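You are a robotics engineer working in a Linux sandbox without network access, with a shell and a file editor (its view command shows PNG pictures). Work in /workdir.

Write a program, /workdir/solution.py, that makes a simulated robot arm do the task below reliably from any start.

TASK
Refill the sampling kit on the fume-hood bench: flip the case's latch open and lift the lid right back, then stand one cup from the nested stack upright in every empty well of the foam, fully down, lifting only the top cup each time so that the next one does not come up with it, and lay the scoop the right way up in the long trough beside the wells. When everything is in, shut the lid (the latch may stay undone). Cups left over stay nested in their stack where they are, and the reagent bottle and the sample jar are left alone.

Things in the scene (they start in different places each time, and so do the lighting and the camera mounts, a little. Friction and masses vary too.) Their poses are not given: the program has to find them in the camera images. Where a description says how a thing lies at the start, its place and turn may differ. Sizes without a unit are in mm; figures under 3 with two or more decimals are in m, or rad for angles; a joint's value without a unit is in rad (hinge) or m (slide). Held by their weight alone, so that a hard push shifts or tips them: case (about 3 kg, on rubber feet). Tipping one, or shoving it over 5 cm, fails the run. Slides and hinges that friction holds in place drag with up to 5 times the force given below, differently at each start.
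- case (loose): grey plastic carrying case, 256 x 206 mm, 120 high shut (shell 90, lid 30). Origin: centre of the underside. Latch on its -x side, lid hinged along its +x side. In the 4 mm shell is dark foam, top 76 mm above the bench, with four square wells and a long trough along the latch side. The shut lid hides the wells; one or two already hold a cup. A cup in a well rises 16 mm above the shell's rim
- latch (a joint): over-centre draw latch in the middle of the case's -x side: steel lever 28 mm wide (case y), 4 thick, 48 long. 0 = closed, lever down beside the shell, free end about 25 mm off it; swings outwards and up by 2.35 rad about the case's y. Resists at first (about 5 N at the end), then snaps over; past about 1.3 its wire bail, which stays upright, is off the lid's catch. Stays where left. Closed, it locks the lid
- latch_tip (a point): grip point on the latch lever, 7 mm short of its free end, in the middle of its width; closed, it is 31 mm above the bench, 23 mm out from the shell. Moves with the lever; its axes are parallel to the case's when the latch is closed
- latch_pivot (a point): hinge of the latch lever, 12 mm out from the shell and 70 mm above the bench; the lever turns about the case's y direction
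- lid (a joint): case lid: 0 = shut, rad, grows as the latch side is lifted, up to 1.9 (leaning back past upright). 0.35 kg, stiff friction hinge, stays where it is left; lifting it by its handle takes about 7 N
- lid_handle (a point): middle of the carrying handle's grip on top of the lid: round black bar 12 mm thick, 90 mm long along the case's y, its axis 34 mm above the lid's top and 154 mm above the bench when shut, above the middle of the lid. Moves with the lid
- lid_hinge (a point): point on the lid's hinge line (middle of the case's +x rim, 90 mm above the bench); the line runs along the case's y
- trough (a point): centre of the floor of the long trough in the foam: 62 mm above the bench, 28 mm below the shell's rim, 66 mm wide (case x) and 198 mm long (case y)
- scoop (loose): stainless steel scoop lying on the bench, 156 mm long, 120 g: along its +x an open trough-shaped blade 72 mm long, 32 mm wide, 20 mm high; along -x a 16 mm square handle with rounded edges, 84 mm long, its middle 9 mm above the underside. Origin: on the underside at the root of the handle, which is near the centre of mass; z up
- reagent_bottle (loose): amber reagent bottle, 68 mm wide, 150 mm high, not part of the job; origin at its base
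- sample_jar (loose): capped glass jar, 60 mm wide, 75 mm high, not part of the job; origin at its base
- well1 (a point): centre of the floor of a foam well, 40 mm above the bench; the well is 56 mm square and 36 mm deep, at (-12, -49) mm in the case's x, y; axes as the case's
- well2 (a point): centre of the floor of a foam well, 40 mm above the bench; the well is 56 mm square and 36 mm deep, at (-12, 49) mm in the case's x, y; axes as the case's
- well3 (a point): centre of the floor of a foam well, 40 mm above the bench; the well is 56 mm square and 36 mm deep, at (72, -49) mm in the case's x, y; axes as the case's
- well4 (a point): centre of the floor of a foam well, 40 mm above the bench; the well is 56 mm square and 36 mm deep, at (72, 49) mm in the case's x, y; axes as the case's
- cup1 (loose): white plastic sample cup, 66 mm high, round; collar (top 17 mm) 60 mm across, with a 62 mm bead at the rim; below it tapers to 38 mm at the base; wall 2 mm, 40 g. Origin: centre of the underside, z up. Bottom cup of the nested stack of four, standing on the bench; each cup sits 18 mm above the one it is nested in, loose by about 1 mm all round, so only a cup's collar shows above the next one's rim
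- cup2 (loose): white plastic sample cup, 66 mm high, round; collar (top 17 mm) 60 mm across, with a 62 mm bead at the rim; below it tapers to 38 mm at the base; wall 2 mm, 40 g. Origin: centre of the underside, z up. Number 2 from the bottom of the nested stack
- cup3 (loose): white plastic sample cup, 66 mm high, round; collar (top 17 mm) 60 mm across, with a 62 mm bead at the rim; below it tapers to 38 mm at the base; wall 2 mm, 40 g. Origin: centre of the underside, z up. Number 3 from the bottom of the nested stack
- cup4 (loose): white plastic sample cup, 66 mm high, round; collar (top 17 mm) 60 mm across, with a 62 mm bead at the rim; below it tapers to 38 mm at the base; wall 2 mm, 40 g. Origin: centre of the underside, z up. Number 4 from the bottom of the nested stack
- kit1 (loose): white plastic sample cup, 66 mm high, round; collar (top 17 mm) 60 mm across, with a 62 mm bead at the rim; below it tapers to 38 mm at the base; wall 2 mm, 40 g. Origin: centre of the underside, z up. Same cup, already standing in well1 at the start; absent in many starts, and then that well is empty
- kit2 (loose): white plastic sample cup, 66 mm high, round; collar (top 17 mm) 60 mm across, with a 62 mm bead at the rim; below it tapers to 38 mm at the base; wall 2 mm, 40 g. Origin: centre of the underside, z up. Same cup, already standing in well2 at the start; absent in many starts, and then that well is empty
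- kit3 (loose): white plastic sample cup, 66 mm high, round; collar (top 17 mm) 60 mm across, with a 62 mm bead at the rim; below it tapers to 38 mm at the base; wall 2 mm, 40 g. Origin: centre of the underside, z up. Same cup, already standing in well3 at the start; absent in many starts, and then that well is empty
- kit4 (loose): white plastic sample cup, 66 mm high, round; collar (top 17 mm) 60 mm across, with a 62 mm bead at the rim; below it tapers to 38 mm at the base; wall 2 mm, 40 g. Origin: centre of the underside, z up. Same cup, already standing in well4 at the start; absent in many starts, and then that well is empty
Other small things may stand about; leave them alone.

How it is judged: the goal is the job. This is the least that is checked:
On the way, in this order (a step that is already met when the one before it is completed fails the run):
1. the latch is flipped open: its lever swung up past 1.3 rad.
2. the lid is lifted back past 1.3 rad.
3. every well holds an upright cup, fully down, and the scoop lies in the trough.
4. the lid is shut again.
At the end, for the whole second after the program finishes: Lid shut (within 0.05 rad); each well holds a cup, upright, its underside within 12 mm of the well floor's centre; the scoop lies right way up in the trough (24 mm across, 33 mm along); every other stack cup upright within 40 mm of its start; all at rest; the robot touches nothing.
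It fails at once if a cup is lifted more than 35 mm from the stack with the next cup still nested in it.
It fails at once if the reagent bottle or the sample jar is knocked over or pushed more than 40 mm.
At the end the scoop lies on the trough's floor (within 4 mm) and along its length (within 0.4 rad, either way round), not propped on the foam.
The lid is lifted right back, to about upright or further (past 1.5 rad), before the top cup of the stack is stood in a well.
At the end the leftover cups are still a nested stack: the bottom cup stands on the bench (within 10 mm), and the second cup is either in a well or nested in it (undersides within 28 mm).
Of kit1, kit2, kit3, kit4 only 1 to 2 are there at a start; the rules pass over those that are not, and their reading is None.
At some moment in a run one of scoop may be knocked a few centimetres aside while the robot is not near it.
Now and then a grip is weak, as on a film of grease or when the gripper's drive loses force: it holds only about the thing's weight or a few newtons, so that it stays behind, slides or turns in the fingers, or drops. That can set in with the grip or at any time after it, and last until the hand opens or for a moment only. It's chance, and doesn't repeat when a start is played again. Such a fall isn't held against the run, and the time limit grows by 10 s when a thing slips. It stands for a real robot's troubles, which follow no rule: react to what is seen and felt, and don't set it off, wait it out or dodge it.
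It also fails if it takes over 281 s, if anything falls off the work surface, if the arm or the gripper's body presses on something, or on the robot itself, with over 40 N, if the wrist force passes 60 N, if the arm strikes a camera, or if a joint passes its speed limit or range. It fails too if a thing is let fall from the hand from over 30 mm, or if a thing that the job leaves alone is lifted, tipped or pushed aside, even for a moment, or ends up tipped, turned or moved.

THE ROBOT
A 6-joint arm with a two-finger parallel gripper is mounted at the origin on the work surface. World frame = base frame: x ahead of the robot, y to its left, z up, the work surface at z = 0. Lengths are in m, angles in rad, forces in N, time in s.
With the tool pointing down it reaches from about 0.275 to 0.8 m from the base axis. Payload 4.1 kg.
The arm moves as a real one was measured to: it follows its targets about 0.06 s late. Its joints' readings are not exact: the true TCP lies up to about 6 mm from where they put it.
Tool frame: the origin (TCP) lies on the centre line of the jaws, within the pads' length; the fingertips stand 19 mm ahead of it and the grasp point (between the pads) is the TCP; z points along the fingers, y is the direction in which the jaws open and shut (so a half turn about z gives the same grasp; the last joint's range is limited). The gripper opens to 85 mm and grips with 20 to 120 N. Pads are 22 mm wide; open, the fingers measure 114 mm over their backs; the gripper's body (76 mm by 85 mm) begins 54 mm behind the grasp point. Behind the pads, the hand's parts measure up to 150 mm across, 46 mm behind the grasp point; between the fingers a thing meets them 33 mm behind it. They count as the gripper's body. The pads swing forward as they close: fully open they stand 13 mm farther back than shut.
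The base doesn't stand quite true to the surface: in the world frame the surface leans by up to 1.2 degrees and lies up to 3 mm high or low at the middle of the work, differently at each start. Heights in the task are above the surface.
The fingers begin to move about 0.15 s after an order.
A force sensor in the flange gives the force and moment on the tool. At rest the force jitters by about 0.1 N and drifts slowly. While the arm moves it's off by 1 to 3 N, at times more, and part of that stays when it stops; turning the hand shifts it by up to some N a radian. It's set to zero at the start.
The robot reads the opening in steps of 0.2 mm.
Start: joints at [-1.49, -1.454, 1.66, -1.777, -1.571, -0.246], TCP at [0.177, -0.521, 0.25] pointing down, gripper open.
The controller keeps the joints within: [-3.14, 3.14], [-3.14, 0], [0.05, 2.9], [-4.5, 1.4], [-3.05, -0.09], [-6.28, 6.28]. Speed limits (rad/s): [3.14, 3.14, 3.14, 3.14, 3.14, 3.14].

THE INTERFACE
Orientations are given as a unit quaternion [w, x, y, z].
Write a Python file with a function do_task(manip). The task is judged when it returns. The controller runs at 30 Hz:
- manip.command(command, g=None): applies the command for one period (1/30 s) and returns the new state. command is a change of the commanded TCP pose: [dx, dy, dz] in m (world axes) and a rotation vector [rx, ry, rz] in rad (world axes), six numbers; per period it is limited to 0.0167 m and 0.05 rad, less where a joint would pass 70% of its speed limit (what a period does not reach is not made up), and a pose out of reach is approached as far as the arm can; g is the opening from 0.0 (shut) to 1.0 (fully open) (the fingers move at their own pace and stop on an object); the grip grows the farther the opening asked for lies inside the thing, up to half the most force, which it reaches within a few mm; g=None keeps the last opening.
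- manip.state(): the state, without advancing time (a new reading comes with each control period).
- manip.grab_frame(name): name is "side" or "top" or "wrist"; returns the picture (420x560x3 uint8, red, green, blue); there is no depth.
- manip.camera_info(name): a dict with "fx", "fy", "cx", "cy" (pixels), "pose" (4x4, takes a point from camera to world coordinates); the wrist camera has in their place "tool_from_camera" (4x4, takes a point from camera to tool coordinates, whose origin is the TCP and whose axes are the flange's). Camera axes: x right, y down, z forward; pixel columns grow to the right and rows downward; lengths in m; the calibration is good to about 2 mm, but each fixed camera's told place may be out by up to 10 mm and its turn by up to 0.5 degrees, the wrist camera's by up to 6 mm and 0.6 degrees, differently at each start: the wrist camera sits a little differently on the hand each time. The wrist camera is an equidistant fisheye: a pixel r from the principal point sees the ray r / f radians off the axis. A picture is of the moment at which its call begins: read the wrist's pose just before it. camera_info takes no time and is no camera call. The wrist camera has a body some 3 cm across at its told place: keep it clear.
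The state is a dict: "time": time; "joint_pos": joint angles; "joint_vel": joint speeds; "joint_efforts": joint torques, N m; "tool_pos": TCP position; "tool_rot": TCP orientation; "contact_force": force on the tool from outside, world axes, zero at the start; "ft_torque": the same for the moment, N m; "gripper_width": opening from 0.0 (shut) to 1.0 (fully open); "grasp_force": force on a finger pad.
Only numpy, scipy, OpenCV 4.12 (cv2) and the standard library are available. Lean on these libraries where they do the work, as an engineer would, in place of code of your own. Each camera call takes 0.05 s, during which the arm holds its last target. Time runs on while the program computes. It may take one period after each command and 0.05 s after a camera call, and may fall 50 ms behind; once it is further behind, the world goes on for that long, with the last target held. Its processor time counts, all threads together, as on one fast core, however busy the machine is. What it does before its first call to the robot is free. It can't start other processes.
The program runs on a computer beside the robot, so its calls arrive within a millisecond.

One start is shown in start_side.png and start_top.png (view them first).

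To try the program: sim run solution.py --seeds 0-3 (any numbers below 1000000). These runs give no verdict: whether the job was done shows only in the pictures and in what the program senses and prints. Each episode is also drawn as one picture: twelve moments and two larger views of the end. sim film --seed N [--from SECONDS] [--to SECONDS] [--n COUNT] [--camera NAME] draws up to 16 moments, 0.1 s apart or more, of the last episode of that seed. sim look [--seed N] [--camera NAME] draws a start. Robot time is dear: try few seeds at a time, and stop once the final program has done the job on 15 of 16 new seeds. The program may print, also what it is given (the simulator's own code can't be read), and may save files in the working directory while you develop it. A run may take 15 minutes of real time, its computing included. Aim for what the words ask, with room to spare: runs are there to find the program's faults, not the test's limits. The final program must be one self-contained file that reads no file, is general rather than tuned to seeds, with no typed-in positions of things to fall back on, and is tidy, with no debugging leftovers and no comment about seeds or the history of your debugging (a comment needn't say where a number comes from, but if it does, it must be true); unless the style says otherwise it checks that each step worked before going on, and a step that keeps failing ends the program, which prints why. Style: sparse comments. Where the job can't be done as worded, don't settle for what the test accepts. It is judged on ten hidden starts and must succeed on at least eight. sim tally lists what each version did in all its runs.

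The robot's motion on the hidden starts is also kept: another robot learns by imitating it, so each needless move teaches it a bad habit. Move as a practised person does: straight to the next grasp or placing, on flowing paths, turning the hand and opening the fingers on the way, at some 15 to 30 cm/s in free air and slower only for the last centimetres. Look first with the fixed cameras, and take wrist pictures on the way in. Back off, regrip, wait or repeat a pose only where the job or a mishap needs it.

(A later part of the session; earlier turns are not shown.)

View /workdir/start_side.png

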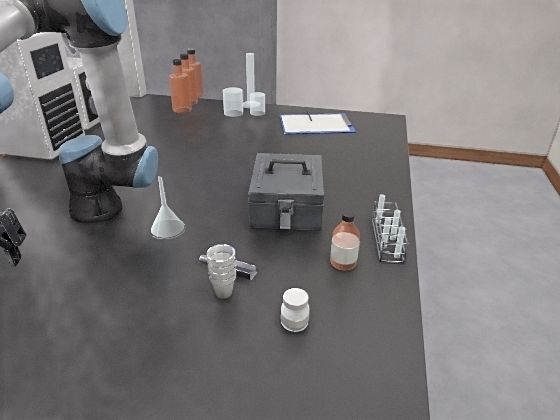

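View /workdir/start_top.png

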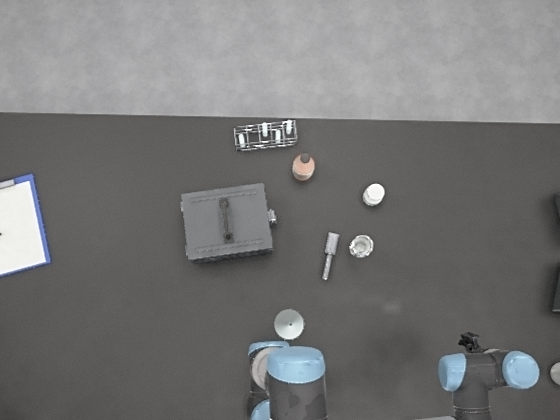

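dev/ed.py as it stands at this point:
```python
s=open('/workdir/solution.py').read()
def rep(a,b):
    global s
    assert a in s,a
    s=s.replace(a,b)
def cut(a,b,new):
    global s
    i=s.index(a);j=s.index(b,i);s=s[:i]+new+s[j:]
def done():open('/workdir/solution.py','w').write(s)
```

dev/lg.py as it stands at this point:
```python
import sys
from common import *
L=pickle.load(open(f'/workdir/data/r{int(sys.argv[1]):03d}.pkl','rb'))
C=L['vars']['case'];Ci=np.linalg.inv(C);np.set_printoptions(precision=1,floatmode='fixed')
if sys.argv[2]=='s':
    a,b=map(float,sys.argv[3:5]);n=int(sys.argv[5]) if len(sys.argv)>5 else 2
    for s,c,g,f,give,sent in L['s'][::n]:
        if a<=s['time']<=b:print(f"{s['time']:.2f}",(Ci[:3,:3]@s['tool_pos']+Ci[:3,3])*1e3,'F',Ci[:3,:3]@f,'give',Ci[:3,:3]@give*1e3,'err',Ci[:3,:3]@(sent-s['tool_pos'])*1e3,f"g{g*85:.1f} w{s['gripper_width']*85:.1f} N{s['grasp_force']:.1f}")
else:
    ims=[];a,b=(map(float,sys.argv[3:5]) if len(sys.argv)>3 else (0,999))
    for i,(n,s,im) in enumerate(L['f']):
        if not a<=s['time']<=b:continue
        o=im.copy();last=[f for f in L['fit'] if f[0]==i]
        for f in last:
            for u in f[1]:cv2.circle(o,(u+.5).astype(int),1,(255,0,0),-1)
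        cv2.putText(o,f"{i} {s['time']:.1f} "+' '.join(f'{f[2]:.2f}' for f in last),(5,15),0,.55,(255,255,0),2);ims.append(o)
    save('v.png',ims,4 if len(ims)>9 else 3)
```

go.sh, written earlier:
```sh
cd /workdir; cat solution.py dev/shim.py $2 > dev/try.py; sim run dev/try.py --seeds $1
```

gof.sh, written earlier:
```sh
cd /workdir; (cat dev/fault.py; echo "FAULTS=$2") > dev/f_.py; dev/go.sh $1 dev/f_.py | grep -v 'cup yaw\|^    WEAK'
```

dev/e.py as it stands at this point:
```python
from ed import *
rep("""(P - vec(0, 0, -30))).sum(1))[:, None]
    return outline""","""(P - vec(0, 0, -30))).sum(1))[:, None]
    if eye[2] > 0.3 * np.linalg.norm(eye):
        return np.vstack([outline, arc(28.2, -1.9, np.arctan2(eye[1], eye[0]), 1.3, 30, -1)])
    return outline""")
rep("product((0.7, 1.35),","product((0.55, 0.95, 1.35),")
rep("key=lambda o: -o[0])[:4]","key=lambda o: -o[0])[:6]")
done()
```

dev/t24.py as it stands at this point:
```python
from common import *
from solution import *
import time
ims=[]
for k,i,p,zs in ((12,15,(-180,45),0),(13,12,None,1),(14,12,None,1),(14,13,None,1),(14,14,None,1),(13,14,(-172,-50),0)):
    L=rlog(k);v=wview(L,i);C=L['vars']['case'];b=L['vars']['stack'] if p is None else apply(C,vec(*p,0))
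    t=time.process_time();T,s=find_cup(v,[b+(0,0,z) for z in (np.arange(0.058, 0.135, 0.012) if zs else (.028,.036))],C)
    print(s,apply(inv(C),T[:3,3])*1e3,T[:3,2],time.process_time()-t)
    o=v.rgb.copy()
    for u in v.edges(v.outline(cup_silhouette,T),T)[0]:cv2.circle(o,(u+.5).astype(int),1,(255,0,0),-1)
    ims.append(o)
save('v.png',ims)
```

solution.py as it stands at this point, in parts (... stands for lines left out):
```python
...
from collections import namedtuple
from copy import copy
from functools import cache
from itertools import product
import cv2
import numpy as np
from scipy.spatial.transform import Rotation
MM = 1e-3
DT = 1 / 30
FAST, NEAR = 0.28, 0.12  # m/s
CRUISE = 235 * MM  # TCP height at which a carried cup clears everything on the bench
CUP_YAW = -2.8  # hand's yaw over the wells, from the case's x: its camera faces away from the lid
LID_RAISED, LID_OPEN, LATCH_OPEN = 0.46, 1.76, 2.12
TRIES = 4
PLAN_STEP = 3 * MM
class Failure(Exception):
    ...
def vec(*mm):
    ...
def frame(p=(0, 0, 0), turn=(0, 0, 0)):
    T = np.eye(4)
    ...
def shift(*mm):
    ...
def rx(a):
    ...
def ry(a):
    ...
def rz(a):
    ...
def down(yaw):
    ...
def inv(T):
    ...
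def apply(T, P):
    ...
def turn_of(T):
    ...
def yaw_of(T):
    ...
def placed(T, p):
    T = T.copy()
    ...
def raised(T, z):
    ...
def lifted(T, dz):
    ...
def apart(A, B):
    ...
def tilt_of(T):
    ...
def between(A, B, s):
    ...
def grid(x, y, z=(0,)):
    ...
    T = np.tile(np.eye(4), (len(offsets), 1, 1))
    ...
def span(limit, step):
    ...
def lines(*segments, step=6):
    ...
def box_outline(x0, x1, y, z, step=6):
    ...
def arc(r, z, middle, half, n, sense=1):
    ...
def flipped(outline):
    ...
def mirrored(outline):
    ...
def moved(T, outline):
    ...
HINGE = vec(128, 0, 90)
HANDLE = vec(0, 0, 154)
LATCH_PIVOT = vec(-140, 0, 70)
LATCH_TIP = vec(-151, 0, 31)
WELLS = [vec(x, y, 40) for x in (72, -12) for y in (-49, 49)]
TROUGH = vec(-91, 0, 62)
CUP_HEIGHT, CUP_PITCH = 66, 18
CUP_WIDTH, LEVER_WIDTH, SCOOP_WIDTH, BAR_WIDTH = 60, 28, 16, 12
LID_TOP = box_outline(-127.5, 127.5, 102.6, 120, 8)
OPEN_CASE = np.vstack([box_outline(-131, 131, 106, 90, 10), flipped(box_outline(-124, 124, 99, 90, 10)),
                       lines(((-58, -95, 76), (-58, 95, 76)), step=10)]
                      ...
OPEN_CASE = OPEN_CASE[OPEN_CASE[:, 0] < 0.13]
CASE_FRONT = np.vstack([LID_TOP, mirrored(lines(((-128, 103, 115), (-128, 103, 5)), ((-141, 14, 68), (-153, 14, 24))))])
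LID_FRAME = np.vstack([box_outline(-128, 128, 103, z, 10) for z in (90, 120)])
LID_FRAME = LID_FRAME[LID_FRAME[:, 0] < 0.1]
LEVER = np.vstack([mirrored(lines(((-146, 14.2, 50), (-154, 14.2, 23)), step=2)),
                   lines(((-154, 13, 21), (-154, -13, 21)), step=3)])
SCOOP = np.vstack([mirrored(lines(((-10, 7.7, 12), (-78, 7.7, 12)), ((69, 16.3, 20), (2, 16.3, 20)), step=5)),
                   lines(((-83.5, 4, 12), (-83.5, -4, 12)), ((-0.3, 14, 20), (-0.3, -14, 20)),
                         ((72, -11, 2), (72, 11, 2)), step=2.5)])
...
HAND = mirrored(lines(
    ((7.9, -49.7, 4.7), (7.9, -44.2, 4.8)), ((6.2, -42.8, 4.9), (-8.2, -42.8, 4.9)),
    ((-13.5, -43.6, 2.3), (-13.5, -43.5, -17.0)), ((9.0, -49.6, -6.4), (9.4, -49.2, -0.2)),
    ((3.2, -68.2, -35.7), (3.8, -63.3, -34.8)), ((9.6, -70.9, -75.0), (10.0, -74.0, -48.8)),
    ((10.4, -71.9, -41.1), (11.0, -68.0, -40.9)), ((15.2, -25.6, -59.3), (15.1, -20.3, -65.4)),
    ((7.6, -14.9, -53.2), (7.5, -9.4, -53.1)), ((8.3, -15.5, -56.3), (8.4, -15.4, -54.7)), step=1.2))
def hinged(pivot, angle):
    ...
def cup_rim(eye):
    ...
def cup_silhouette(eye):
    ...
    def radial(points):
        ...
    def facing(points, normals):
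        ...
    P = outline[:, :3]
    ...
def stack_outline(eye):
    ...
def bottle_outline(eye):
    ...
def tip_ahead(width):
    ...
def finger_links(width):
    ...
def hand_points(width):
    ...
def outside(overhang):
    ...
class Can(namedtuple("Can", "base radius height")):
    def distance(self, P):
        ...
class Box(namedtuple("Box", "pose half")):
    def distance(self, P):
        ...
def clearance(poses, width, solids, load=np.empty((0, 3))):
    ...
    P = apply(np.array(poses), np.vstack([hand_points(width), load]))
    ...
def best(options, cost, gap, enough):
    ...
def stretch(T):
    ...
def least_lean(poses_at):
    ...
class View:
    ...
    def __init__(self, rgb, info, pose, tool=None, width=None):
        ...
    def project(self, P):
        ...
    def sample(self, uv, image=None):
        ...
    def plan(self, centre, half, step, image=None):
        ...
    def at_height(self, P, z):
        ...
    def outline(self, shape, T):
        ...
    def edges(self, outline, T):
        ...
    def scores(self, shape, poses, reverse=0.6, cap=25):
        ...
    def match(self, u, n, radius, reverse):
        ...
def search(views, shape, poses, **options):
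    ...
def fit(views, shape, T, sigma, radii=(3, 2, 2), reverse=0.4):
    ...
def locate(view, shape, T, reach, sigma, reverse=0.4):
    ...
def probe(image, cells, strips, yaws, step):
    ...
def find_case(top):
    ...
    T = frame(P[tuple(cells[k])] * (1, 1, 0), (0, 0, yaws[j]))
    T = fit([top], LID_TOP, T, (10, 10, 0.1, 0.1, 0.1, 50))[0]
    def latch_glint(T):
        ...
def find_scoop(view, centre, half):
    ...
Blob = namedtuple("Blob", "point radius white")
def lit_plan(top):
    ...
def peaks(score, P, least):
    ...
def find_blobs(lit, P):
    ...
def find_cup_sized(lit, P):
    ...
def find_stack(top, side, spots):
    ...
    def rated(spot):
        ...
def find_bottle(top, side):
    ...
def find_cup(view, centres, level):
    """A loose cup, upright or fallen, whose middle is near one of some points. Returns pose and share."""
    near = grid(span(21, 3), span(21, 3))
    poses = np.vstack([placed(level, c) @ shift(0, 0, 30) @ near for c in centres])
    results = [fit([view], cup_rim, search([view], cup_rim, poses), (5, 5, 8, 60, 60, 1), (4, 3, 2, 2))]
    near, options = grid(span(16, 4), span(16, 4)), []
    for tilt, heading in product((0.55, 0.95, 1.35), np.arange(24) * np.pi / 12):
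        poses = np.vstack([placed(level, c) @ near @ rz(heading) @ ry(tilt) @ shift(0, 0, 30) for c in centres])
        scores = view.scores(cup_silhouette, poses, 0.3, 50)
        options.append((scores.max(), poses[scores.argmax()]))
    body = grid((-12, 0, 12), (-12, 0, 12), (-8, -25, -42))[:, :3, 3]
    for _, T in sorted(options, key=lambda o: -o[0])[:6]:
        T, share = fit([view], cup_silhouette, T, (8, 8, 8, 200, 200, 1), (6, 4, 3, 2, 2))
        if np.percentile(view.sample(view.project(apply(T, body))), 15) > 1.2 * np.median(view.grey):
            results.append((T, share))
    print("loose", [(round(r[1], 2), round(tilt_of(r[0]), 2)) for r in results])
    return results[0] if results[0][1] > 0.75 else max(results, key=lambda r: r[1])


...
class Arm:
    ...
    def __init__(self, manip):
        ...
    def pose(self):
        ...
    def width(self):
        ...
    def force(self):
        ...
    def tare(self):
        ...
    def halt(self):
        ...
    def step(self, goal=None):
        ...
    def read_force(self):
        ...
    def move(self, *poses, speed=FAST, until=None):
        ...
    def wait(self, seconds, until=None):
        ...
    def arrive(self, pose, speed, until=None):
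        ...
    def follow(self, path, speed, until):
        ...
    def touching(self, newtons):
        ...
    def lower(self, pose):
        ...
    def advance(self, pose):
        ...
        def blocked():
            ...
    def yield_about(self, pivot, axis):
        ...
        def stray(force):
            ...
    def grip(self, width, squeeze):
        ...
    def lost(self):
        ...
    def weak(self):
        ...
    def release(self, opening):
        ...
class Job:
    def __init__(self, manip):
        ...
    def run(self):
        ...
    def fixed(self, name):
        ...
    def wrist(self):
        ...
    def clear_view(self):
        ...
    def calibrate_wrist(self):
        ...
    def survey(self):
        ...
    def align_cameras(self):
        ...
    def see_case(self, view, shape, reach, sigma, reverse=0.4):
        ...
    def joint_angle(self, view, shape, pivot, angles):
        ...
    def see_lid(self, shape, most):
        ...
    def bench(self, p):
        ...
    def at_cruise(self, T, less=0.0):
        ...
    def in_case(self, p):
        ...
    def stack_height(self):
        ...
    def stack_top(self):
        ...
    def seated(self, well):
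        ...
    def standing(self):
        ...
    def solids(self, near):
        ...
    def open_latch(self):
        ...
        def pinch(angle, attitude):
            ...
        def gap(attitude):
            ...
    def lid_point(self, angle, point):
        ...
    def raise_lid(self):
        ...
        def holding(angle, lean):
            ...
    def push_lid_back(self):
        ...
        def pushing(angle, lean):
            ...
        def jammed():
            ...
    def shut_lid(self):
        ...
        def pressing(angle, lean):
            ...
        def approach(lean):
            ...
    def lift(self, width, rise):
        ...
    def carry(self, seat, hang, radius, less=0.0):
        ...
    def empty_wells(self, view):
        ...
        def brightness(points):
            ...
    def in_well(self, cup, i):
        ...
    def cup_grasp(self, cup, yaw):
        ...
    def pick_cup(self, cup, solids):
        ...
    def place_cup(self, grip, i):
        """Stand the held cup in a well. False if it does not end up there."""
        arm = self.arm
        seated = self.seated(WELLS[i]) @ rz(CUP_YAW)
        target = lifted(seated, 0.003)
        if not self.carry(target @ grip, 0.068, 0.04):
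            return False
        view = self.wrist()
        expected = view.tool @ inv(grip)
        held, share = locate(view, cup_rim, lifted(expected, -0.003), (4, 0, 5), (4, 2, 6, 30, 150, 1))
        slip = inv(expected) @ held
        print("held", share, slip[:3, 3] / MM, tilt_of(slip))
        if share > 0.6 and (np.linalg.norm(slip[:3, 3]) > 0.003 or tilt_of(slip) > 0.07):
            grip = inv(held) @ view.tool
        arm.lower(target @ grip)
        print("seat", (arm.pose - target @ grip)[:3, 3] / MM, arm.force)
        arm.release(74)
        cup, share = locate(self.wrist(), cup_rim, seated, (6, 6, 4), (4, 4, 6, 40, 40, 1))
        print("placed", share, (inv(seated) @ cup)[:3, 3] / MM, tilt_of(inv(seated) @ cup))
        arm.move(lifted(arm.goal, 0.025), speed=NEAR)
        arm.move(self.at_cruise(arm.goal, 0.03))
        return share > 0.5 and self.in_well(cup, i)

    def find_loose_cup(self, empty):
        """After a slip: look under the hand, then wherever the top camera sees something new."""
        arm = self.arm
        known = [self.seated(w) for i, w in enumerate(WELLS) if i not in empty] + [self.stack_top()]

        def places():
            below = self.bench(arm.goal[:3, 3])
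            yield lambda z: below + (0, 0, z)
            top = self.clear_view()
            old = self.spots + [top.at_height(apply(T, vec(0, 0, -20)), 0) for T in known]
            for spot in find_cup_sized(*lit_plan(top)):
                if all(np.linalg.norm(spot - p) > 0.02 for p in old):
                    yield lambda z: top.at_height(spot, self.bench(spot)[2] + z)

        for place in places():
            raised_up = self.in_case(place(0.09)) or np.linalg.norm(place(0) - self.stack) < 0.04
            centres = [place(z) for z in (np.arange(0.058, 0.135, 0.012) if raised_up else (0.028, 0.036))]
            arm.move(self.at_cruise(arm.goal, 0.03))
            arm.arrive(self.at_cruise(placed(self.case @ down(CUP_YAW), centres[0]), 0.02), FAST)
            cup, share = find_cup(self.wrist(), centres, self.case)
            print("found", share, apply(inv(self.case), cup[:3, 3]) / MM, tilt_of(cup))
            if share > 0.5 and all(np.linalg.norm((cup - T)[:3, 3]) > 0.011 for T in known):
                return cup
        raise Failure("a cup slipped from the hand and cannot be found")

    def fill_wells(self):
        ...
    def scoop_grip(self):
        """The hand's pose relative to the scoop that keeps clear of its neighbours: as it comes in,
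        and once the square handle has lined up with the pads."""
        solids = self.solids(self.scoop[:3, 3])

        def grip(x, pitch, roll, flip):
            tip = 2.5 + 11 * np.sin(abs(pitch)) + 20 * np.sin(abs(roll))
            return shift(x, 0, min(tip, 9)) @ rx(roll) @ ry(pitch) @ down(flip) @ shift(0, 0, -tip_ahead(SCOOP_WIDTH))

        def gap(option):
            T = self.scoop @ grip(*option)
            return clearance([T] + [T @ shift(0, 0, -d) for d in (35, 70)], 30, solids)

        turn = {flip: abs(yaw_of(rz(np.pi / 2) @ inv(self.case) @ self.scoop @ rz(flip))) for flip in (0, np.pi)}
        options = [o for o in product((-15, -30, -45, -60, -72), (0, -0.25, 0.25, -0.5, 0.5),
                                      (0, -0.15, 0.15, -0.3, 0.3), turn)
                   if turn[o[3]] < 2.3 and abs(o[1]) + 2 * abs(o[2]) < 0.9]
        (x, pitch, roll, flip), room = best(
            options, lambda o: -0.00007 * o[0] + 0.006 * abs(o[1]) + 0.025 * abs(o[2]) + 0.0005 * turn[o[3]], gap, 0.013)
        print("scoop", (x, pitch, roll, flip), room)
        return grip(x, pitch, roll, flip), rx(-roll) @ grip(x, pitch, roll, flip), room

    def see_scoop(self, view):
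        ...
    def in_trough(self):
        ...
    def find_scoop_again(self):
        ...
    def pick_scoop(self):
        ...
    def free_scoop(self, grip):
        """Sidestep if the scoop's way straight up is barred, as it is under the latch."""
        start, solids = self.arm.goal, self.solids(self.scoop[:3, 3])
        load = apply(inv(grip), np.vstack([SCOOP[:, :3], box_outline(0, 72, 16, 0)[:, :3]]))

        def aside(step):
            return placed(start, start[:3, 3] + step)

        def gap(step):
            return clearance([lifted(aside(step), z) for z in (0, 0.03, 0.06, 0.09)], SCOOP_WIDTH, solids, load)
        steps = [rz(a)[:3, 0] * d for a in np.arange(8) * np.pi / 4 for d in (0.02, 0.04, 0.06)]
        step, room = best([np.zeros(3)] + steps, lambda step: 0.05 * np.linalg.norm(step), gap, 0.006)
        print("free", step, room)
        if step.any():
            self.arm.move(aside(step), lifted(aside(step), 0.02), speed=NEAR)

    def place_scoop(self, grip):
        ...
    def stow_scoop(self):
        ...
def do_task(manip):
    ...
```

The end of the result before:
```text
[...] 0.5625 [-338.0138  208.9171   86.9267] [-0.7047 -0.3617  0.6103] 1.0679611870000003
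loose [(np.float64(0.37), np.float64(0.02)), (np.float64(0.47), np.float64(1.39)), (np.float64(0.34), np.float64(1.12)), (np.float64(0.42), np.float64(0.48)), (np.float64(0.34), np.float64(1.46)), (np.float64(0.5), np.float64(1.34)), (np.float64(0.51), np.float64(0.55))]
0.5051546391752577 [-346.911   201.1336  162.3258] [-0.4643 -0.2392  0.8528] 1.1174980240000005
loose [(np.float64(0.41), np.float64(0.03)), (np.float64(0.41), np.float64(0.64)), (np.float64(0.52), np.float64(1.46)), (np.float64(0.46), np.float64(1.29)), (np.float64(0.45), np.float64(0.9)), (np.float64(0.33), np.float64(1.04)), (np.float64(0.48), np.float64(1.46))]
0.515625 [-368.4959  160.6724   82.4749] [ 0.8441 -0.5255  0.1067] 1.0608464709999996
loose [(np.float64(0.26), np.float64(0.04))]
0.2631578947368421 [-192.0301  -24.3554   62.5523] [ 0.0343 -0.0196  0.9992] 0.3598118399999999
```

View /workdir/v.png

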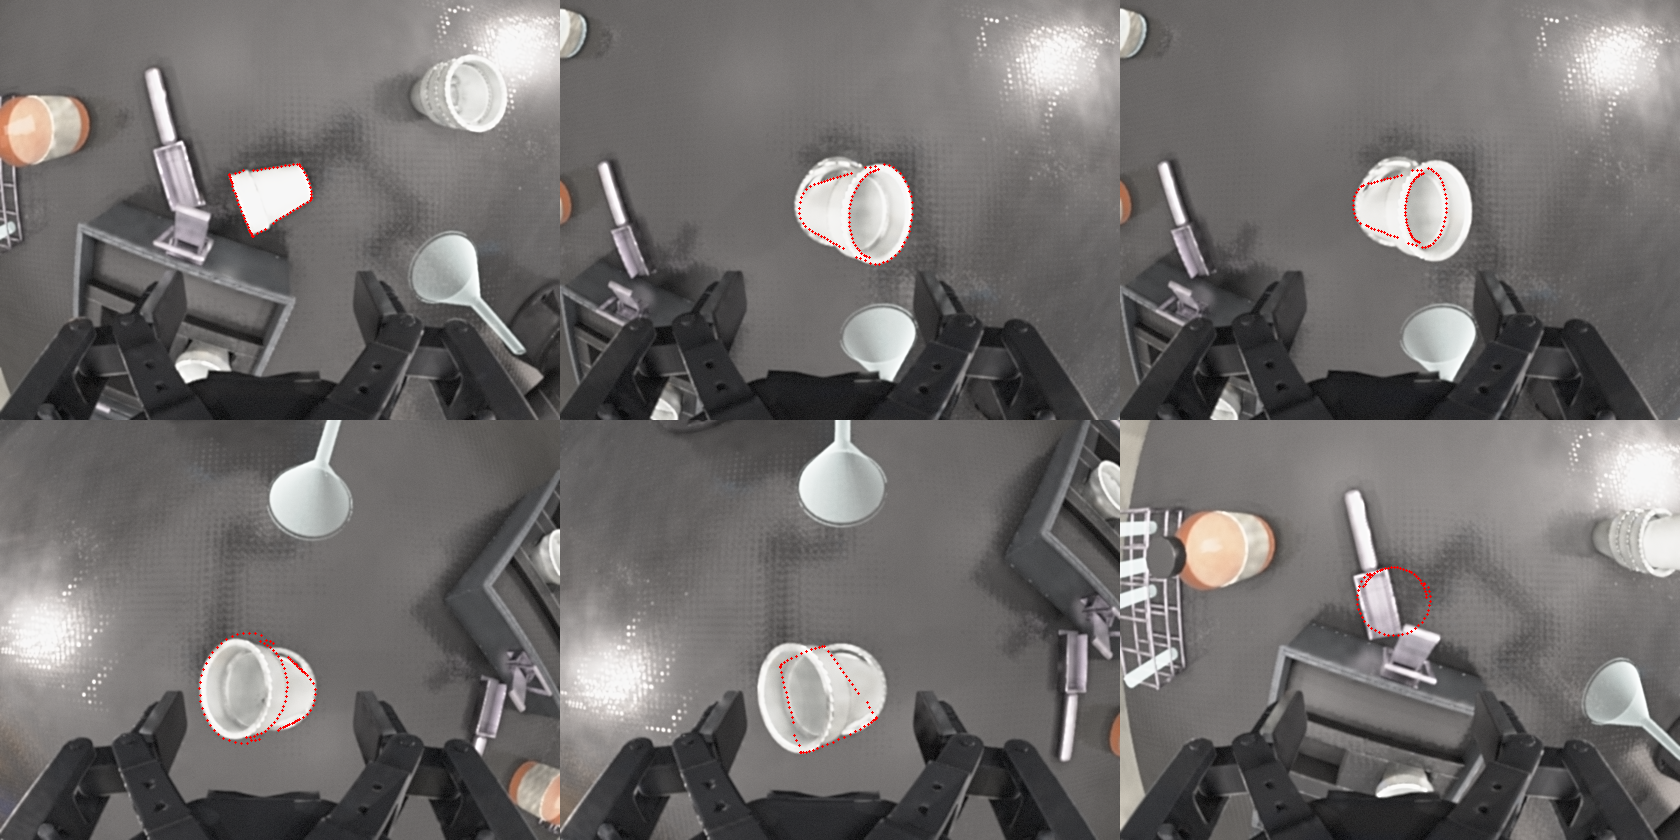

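```bash
cd /workdir/dev; cat > e.py <<'E'
from ed import *
rep("key=lambda o: -o[0])[:6]","key=lambda o: -o[0])[:25]")
rep("product((0.55, 0.95, 1.35),","product((0.5, 0.8, 1.1, 1.35),")
rep("view.scores(cup_silhouette, poses, 0.3, 50)","view.scores(cup_silhouette, poses, 0.3, 30)")
rep("(8, 8, 8, 200, 200, 1), (6, 4, 3, 2, 2))","(8, 8, 8, 200, 200, 1), (5, 4, 3, 3, 2, 2, 2))")
rep('''    print("loose", [(round(r[1], 2), round(tilt_of(r[0]), 2)) for r in results])''','''    print("loose", sorted([(round(float(r[1]), 2), round(float(tilt_of(r[0])), 2)) for r in results])[::-1][:5])''')
cut("            raised_up = self.in_case","            arm.move(self.at_cruise(arm.goal, 0.03))\n            arm.arrive","""            heights = (0.028, 0.036)
            if self.in_case(place(0.09)):
                heights = np.arange(0.058, 0.135, 0.015)
            elif np.linalg.norm(place(0) - self.stack) < 0.04:
                heights = np.r_[heights, self.stack_height() + vec(-12, 3, 18)]
            centres = [place(z) for z in heights]
""")
done()
E
python3 e.py; sed -i 's/np.arange(0.058, 0.135, 0.012) if zs/(.028,.036,.09,.105,.12) if zs/' t24.py; python3 t24.py
```

View /workdir/v.png

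```text
loose [(1.0, 1.32), (0.99, 1.31), (0.99, 1.31), (0.99, 1.31), (0.91, 1.42)]
1.0 [-180.6051   35.4809   40.2222] [0.7966 0.5497 0.2514] 0.871612445
loose [(0.72, 0.72), (0.71, 0.73), (0.61, 0.75), (0.48, 0.63), (0.47, 1.36)]
0.7216494845360825 [-351.1437  208.9045  142.468 ] [-0.5665 -0.3434  0.7491] 1.4071719360000001
loose [(0.73, 0.72), (0.72, 0.72), (0.6, 0.75), (0.6, 0.3), (0.54, 1.01)]
0.7291666666666666 [-353.2242  206.944   142.7688] [-0.5304 -0.3908  0.7523] 1.2609466540000005
loose [(0.61, 0.38), (0.53, 0.75), (0.51, 1.39), (0.5, 0.75), (0.5, 0.6)]
0.6105263157894737 [-339.0146  182.526   131.2924] [ 0.371  -0.0039  0.9286] 1.3522747189999995
loose [(0.62, 0.73), (0.6, 0.73), (0.53, 0.41), (0.52, 0.38), (0.51, 0.33)]
0.6185567010309279 [-354.901   203.8037  147.7669] [-0.4988 -0.4388  0.7474] 1.318662326
loose [(0.42, 0.57), (0.38, 0.75), (0.28, 1.22), (0.26, 0.04)]
0.4166666666666667 [-186.433   -27.521    52.4585] [-0.5086 -0.1902  0.8397] 0.7017082659999998
```

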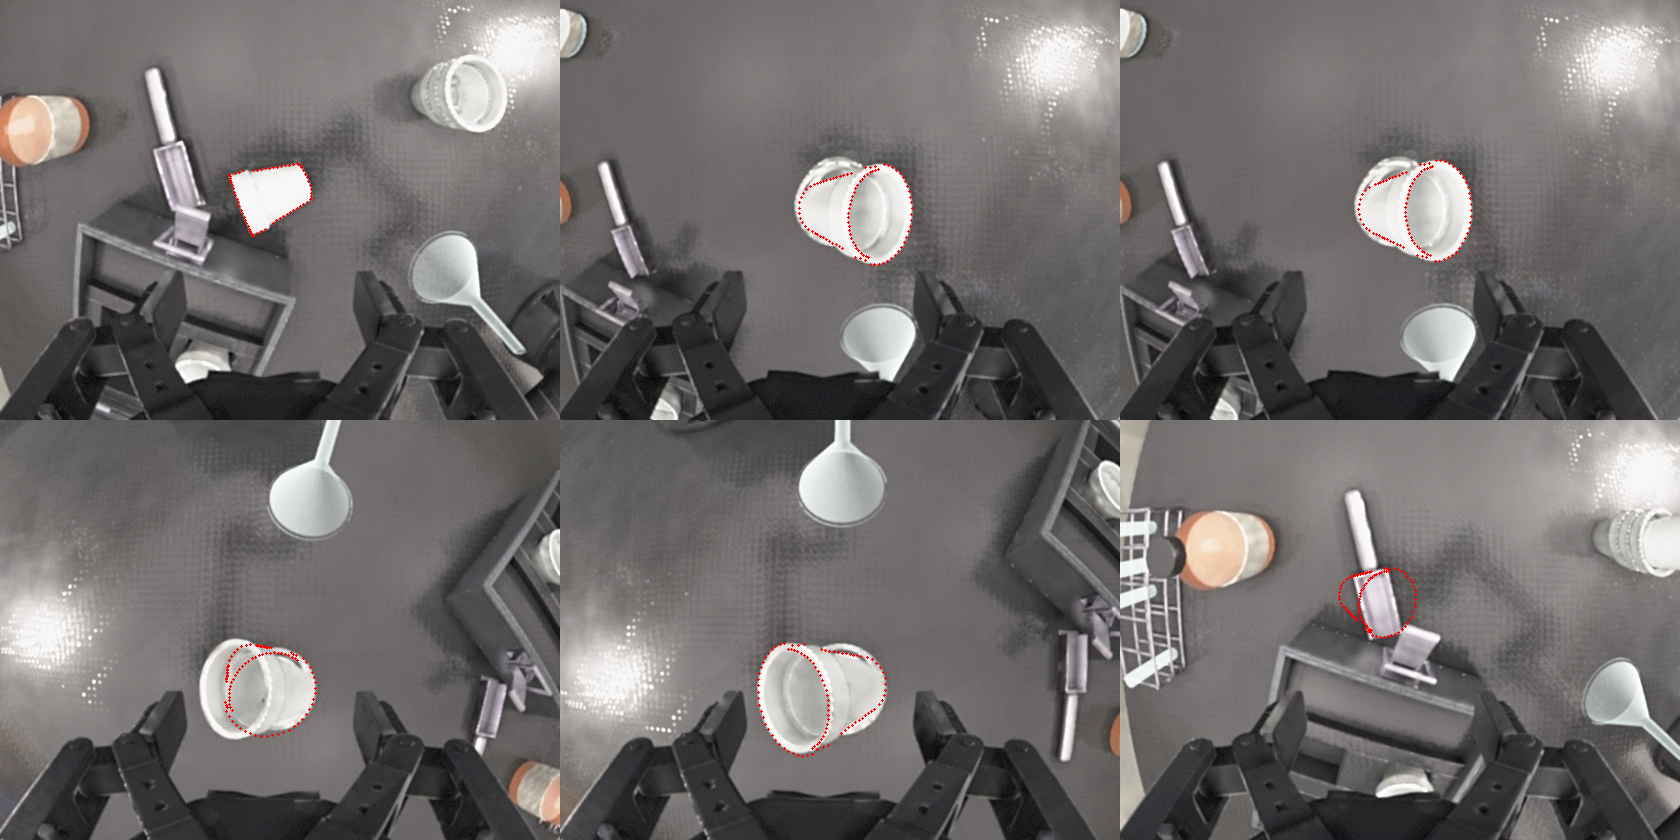

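```bash
cd /workdir; dev/gof.sh 6 "[(60,1,0.85,'drop'),(60,3,0.8,'weak'),(16,1,0.8,'drop')]"; cd dev;  python3 lg.py 15 f 19 130
```

View /workdir/v.png

```text
seed 6: ran (67.18 s, 1.77 s of it while the program computed)
  peaks (forces smoothed over 0.04 s; joint_speed as a share of its limit): {'wrist_N': 13.96, 'joint_speed': 0.64}
  printed:
    [0.3] stack [118, 58] 1
    [0.3] latch (0.6, 0, 0) 0.013
    [2.8] case 1.0 [7.355 2.448 4.193] [10.675 -5.141  9.105]
    [6.9] case 1.0 [-0.933  0.106  0.126] [0.003 0.064 0.825]
    [6.9] angle 1.88
    [8.2] case 0.979 [0.852 0.901 0.267] [ 2.575  1.004 -1.113]
    [10.7] angle 0.47
    [14.9] angle 1.74
    [15.7] case 0.79 [ 5.07  -1.428 -0.289] [-0.139 -0.138  1.131]
    [15.7] wells [0.764 0.638 0.777 1.844]
    [17.7] rim 0.882 [ 2.89  -3.2    3.106] 0.014
    [19.6] FAULT 60 drop
    [19.8] WEAK IN FLIGHT
    [21.3] loose [(0.64, 0.75), (0.64, 0.75), (0.62, 0.75), (0.59, 0.4), (0.5, 0.44)]
    [21.3] found 0.639 [-352.626  207.301  146.966] 0.749
    [23.2] rim 0.746 [ 0.026 -3.252 -4.902] 0.719
    [27.1] held 0.895 [ 0.464 -0.426 -0.847] 0.009
    [28.1] seat [-0.039  0.099  0.907] [-3.445  1.733 10.283]
    [28.3] placed 0.846 [-1.398  0.368  2.492] 0.007
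    [31.1] rim 0.895 [ 2.996  5.478 -1.194] 0.013
    [32.9] FAULT 60 weak
    [33.0] WEAK IN FLIGHT
    [35.5] loose [(0.91, 0.01), (0.65, 0.56), (0.64, 0.58), (0.62, 0.6), (0.6, 0.42)]
    [35.5] found 0.908 [-334.712  183.491  103.336] 0.013
    [36.1] rim 0.908 [ 0.042  0.091 -0.589] 0.013
    [39.8] held 0.883 [ 0.552 -0.268 -0.833] 0.008
    [40.9] seat [-0.06  -0.009  0.071] [-0.709 -0.276 -0.59 ]
    [41.1] placed 0.857 [ 0.801 -0.254  1.567] 0.018
    [43.8] rim 0.855 [-0.4   -0.434  0.869] 0.014
    [47.4] held 0.712 [ 0.565 -0.4   -1.019] 0.011
    [48.5] seat [-0.07   0.014  0.037] [-0.542 -0.29  -0.231]
    [48.8] placed 0.879 [ 0.317 -0.202  1.544] 0.006
    [49.3] scoop (-15, 0, 0, 3.141592653589793) 0.013
    [50.4] scoop seen [0.27, 0.88] [-203.174  -52.36     1.14 ] [ 4.89  41.59   1.278]
    [50.4] scoop (-15, 0, 0, 3.141592653589793) 0.012
    [52.0] grasp [-0.045  0.048  0.093] [-0.198 -0.25  -1.366]
    [52.8] free [ 0.028 -0.028  0.   ] 0.006
    [53.1] FAULT 16 drop
    [53.4] WEAK IN FLIGHT
    [53.6] scoop (-15, 0.25, 0, 3.141592653589793) 0.011
    [53.9] scoop seen [1.0, 1.0] [-231.874  -84.379    0.691] [ 3.143 -1.542  0.641]
    [53.9] scoop (-30, -0.25, 0, 3.141592653589793) 0.013
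    [55.6] grasp [-0.017 -0.007  0.08 ] [ 0.49   0.217 -1.508]
    [56.3] free [0. 0. 0.] 0.006
    [58.9] seat [-0.086  0.015 -0.004] [-0.232 -0.879 -1.006]
    [59.8] laid 0.891 [ 1.961 -0.607 -0.551] [ 0.001 -0.017 -0.001]
    [65.8] shut 0.988 [ 0.    -0.005 -0.   ] [-0.82   2.685  0.683]
    log 15
seed 6 drawn, picture: /workdir/pics/film_101_6.png
1 run
```

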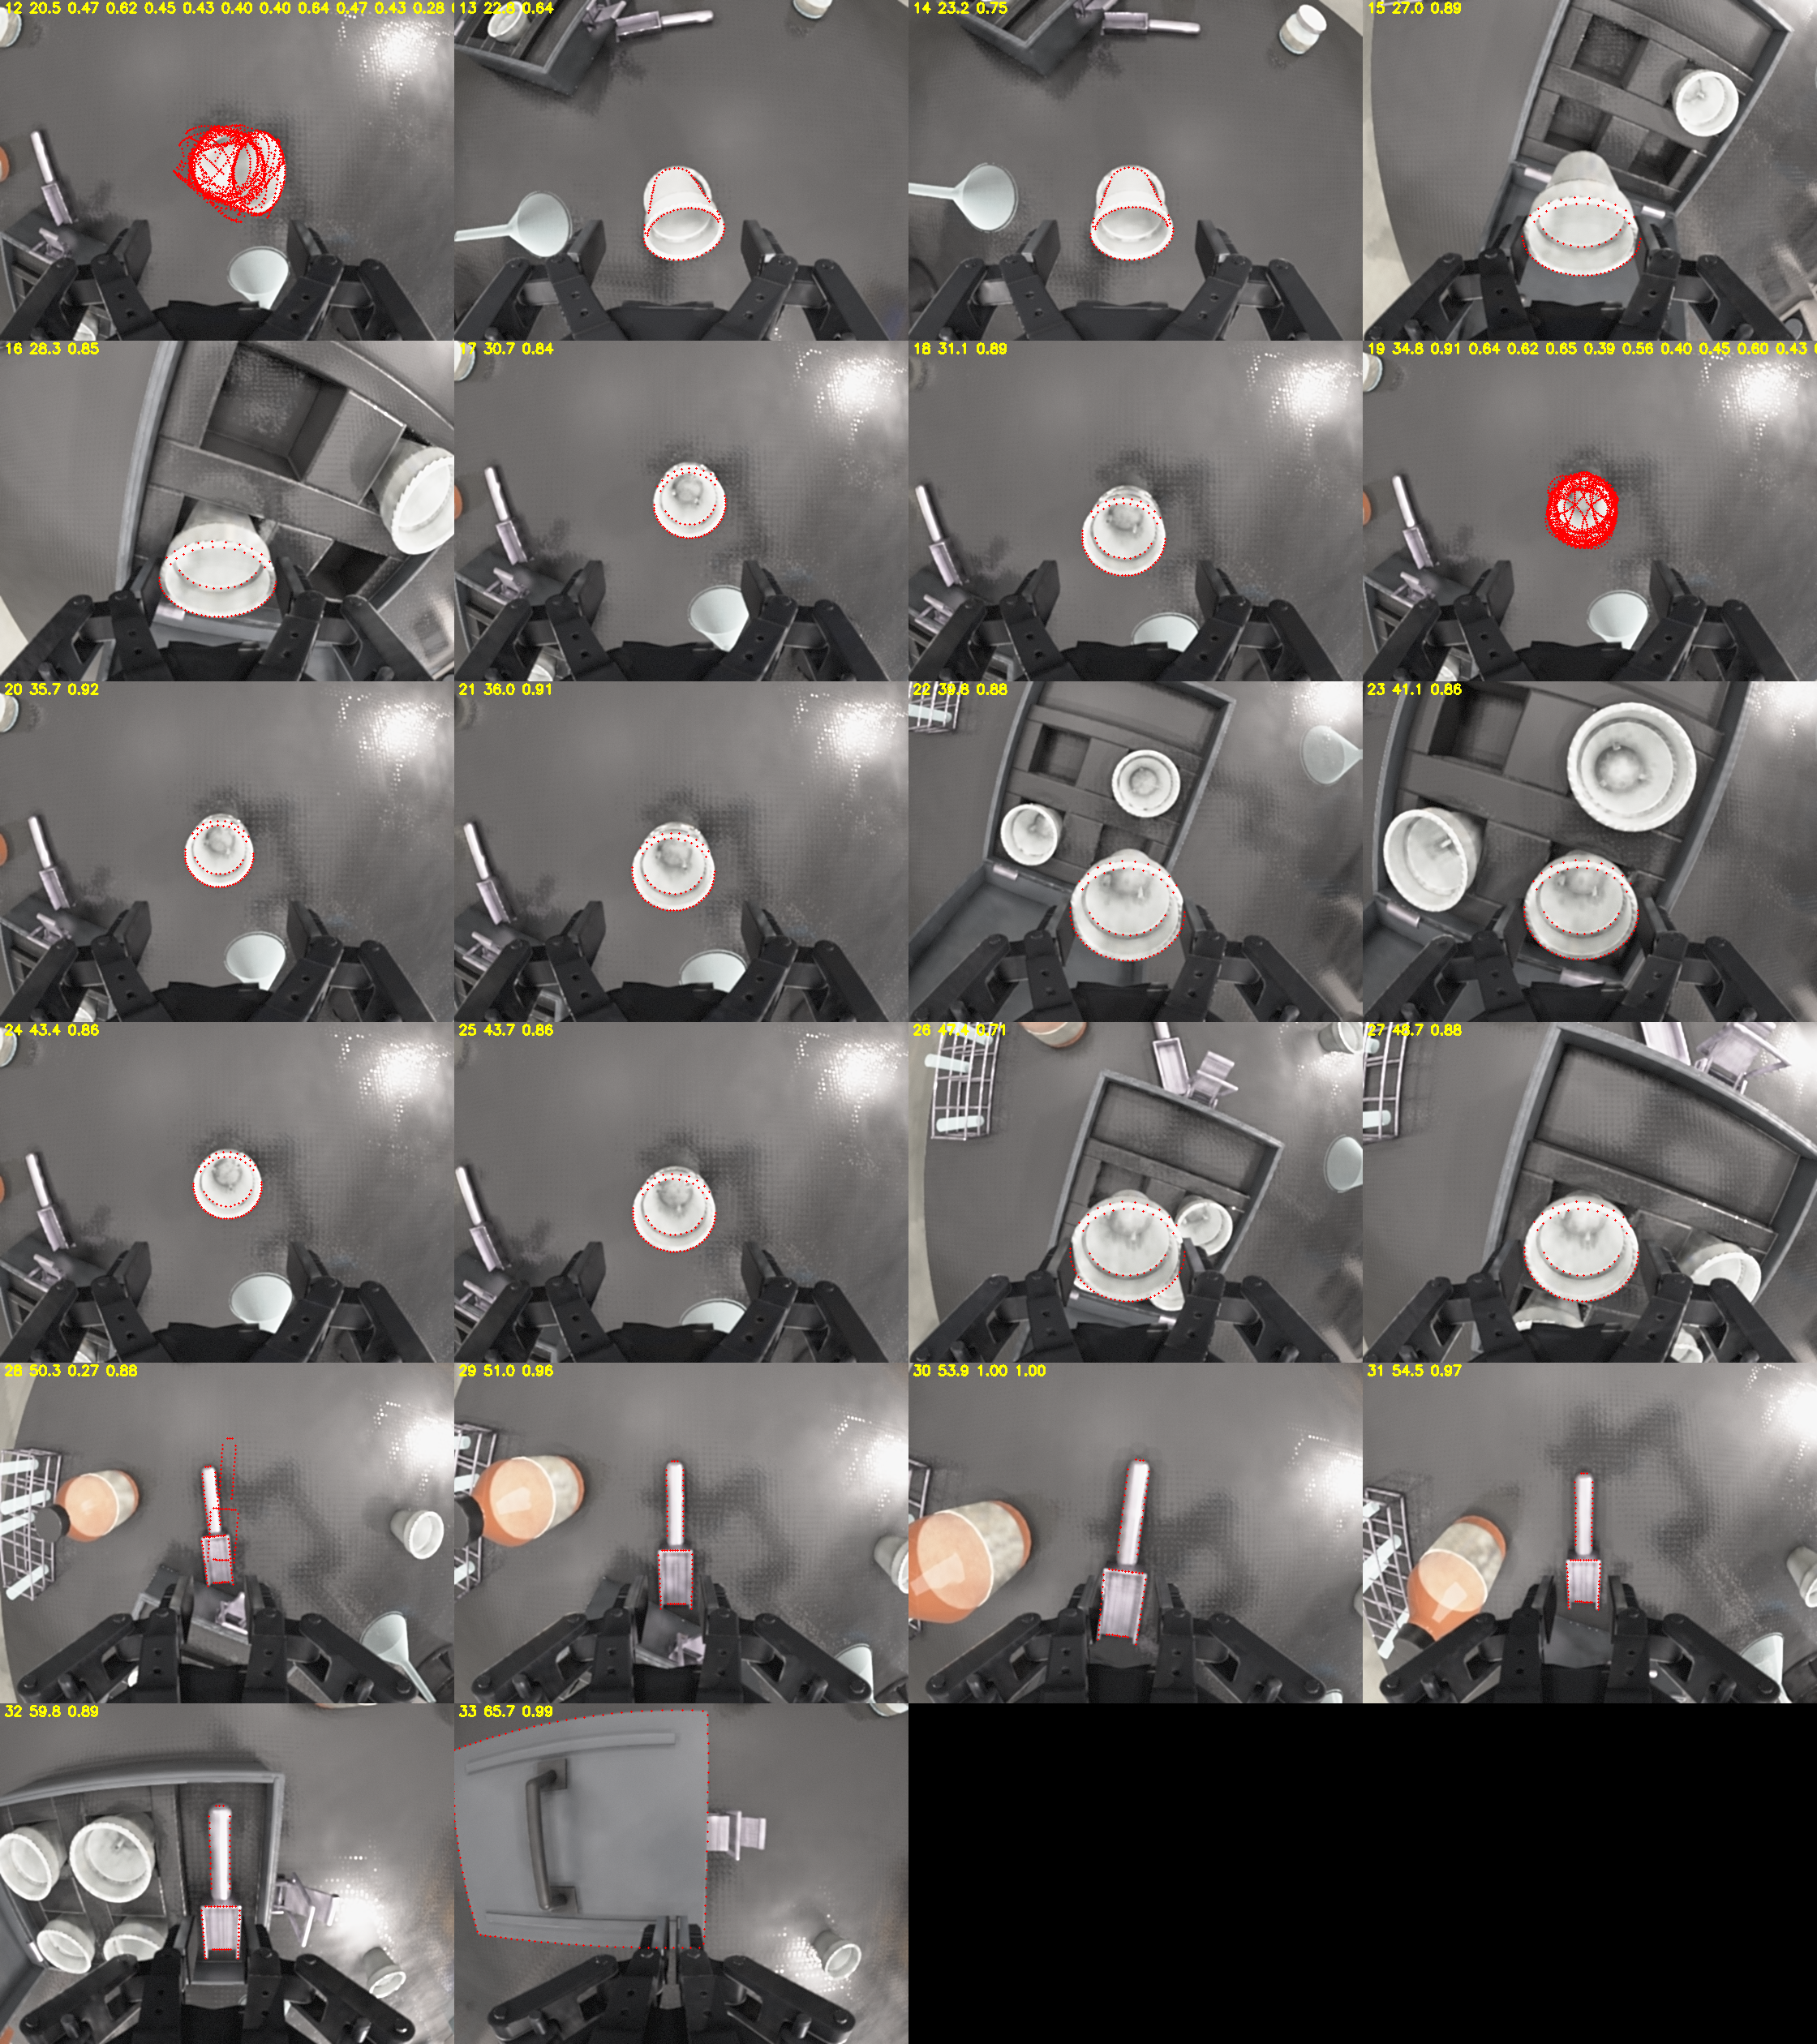

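```bash
cd /workdir/dev; cat > e.py <<'E'
from ed import *
rep("""            self.arm.move(aside(step), lifted(aside(step), 0.02), speed=NEAR)""","""            self.arm.move(aside(step), lifted(aside(step), 0.02), speed=NEAR)
            self.taken_at = frame(step) @ self.taken_at""")
cut("        turn = {flip: abs(",'        print("scoop", (x','''        def cost(option):
            x, pitch, roll, flip = option
            return -0.00007 * x + 0.006 * abs(pitch) + 0.025 * abs(roll) + 0.0007 * turns[flip]

        # Yaws are counted from the hand's yaw over the trough; the wrist must not wind past them.
        trough = inv(self.case @ rz(-np.pi / 2))
        now = yaw_of(trough @ self.arm.goal)
        yaws = {flip: yaw_of(trough @ self.scoop @ rz(flip)) for flip in (0, np.pi)}
        turns = {flip: abs(a - now) + abs(a) for flip, a in yaws.items() if abs(a) < 2.3 and abs(a - now) < 3}
        options = product((-15, -30, -45, -60, -72), (0, -0.25, 0.25, -0.5, 0.5), (0, -0.15, 0.15, -0.3, 0.3), turns)
        (x, pitch, roll, flip), room = best([o for o in options if abs(o[1]) + 2 * abs(o[2]) < 0.9], cost, gap, 0.013)
''')
done()
E
python3 e.py; cd ..; for s in 115 129 141; do dev/go.sh $s | grep -v "held\|seat\|rim\|cup yaw"; done
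```

```text
seed 115: ran (51.85 s, 0.28 s of it while the program computed)
  peaks (forces smoothed over 0.04 s; joint_speed as a share of its limit): {'wrist_N': 15.95, 'joint_speed': 0.61}
  printed:
    [0.4] stack [118, 50] 1
    [0.4] latch (0.6, 0, 0) 0.013
    [2.9] case 0.983 [2.849 0.496 1.636] [ 5.581 -3.474 13.478]
    [7.0] case 1.0 [-1.671  0.225 -0.131] [ 0.005  0.022 -0.884]
    [7.0] angle 1.8
    [8.3] case 0.966 [ 0.743  0.107 -0.657] [0.748 1.433 1.245]
    [10.9] angle 0.44
    [15.0] angle 1.74
    [15.8] case 0.792 [ 0.547 -0.396 -0.766] [-0.205  1.347  0.129]
    [15.8] wells [0.638 0.668 1.758 0.525]
    [22.8] placed 0.905 [ 0.201 -0.33   1.478] 0.016
    [30.5] placed 0.921 [-0.017 -0.143  0.754] 0.013
    [38.0] placed 0.922 [-0.301  0.143  1.737] 0.016
    [38.5] scoop (-72, 0, 0.3, 0) 0.013
    [39.4] scoop seen [0.3, 0.81] [-207.875   43.247    1.204] [-45.301  -0.202   1.523]
    [39.4] scoop (-30, 0, 0.15, 0) 0.013
    [40.9] grasp [-0.073 -0.007  0.135] [-0.022 -0.03  -1.558]
    [41.6] free [0. 0. 0.] 0.006
    [44.6] laid 0.948 [ 0.188 -0.532  1.554] [ 0.004 -0.003  0.013]
    [50.5] shut 0.947 [0.    0.004 0.001] [-0.294  1.583  1.231]
    log 16
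seed 115 drawn, picture: /workdir/pics/film_102_115.png
1 run
seed 129: ran (18.07 s, 0.19 s of it while the program computed)
  peaks (forces smoothed over 0.04 s; joint_speed as a share of its limit): {'wrist_N': 17.01, 'joint_speed': 0.27}
  printed:
    [0.3] stack [119, 58] 2
    [0.3] latch (0.6, -0.3, -0.15) 0.012
    [3.0] case 1.0 [-1.04  -5.556  4.699] [-13.491  -1.861   9.11 ]
    [7.1] case 0.969 [ 0.122 -0.971  0.016] [-0.029  0.02   7.482]
    [7.1] angle 0.64
    [10.3] case 0.955 [-3.737 -0.266  0.034] [-0.011  0.039  7.79 ]
    [10.3] angle 0.68
    [13.6] case 0.985 [-3.738 -0.17  -0.009] [0.    0.002 8.917]
    [13.6] angle 0.68
    [16.8] case 0.955 [-3.699 -0.22  -0.01 ] [-0.004  0.006  8.389]
    [16.8] angle 0.68
    [16.8] Stopped: the latch does not open.
    WEAK at 5.28 after 0.53 [(8.7, 26.6), (7.6, 26.6), (8.5, 26.6), (11.0, 26.6), (14.4, 26.6), (18.6, 26.6), (23.1, 26.6), (27.0, 26.6), (30.4, 26.6), (33.1, 26.6), (34.0, 26.6), (34.6, 26.6), (34.6, 26.6), (34.7, 26.6), (34.4, 26.6), (33.6, 26.6), (32.4, 26.6), (31.0, 26.6), (29.8, 26.6), (29.2, 26.6)]
    log 17
seed 129 drawn, picture: /workdir/pics/film_103_129.png
1 run
seed 141: ran (59.81 s, 0.47 s of it while the program computed)
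  peaks (forces smoothed over 0.04 s; joint_speed as a share of its limit): {'wrist_N': 14.13, 'joint_speed': 0.62}
  printed:
    [0.5] stack [122, 55] 2
    [0.5] latch (0.6, 0, 0) 0.013
    [3.3] case 1.0 [6.962 1.394 5.418] [ 2.294 -6.19  21.071]
    [7.4] case 1.0 [-0.198  0.108  0.064] [-0.017  0.056  0.777]
    [7.4] angle 1.8
    [8.7] case 0.99 [0.416 0.787 0.924] [ 3.358  1.695 -0.548]
    [11.3] angle 0.5
    [15.4] angle 1.75
    [16.2] case 0.833 [ 9.001 -2.284 -0.154] [-0.015 -0.413 -6.155]
    [16.2] wells [0.697 1.713 0.788 0.581]
    [24.9] placed 0.905 [-0.18  -0.281  1.362] 0.003
    [34.1] placed 0.938 [-0.203  0.018  0.615] 0.004
    [43.2] placed 0.894 [ 0.464 -0.304  1.454] 0.001
    [43.7] scoop (-72, 0, 0, 3.141592653589793) 0.008
    [45.7] scoop seen [0.18, 0.82] [-394.958 -202.916    0.185] [38.602 -4.239  0.052]
    [45.7] scoop (-60, -0.25, 0, 3.141592653589793) 0.011
    [47.4] grasp [-0.071  0.022  0.061] [-0.282  0.09  -1.583]
    [48.1] free [-0.02  0.    0.  ] 0.006
    [52.5] laid 0.864 [ 2.498 -0.464  0.365] [ 0.01  -0.01  -0.005]
    [58.4] shut 1.0 [ 0.     0.006 -0.005] [-2.342  2.69  -0.357]
    log 18
seed 141 drawn, picture: /workdir/pics/film_104_141.png
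1 run
```

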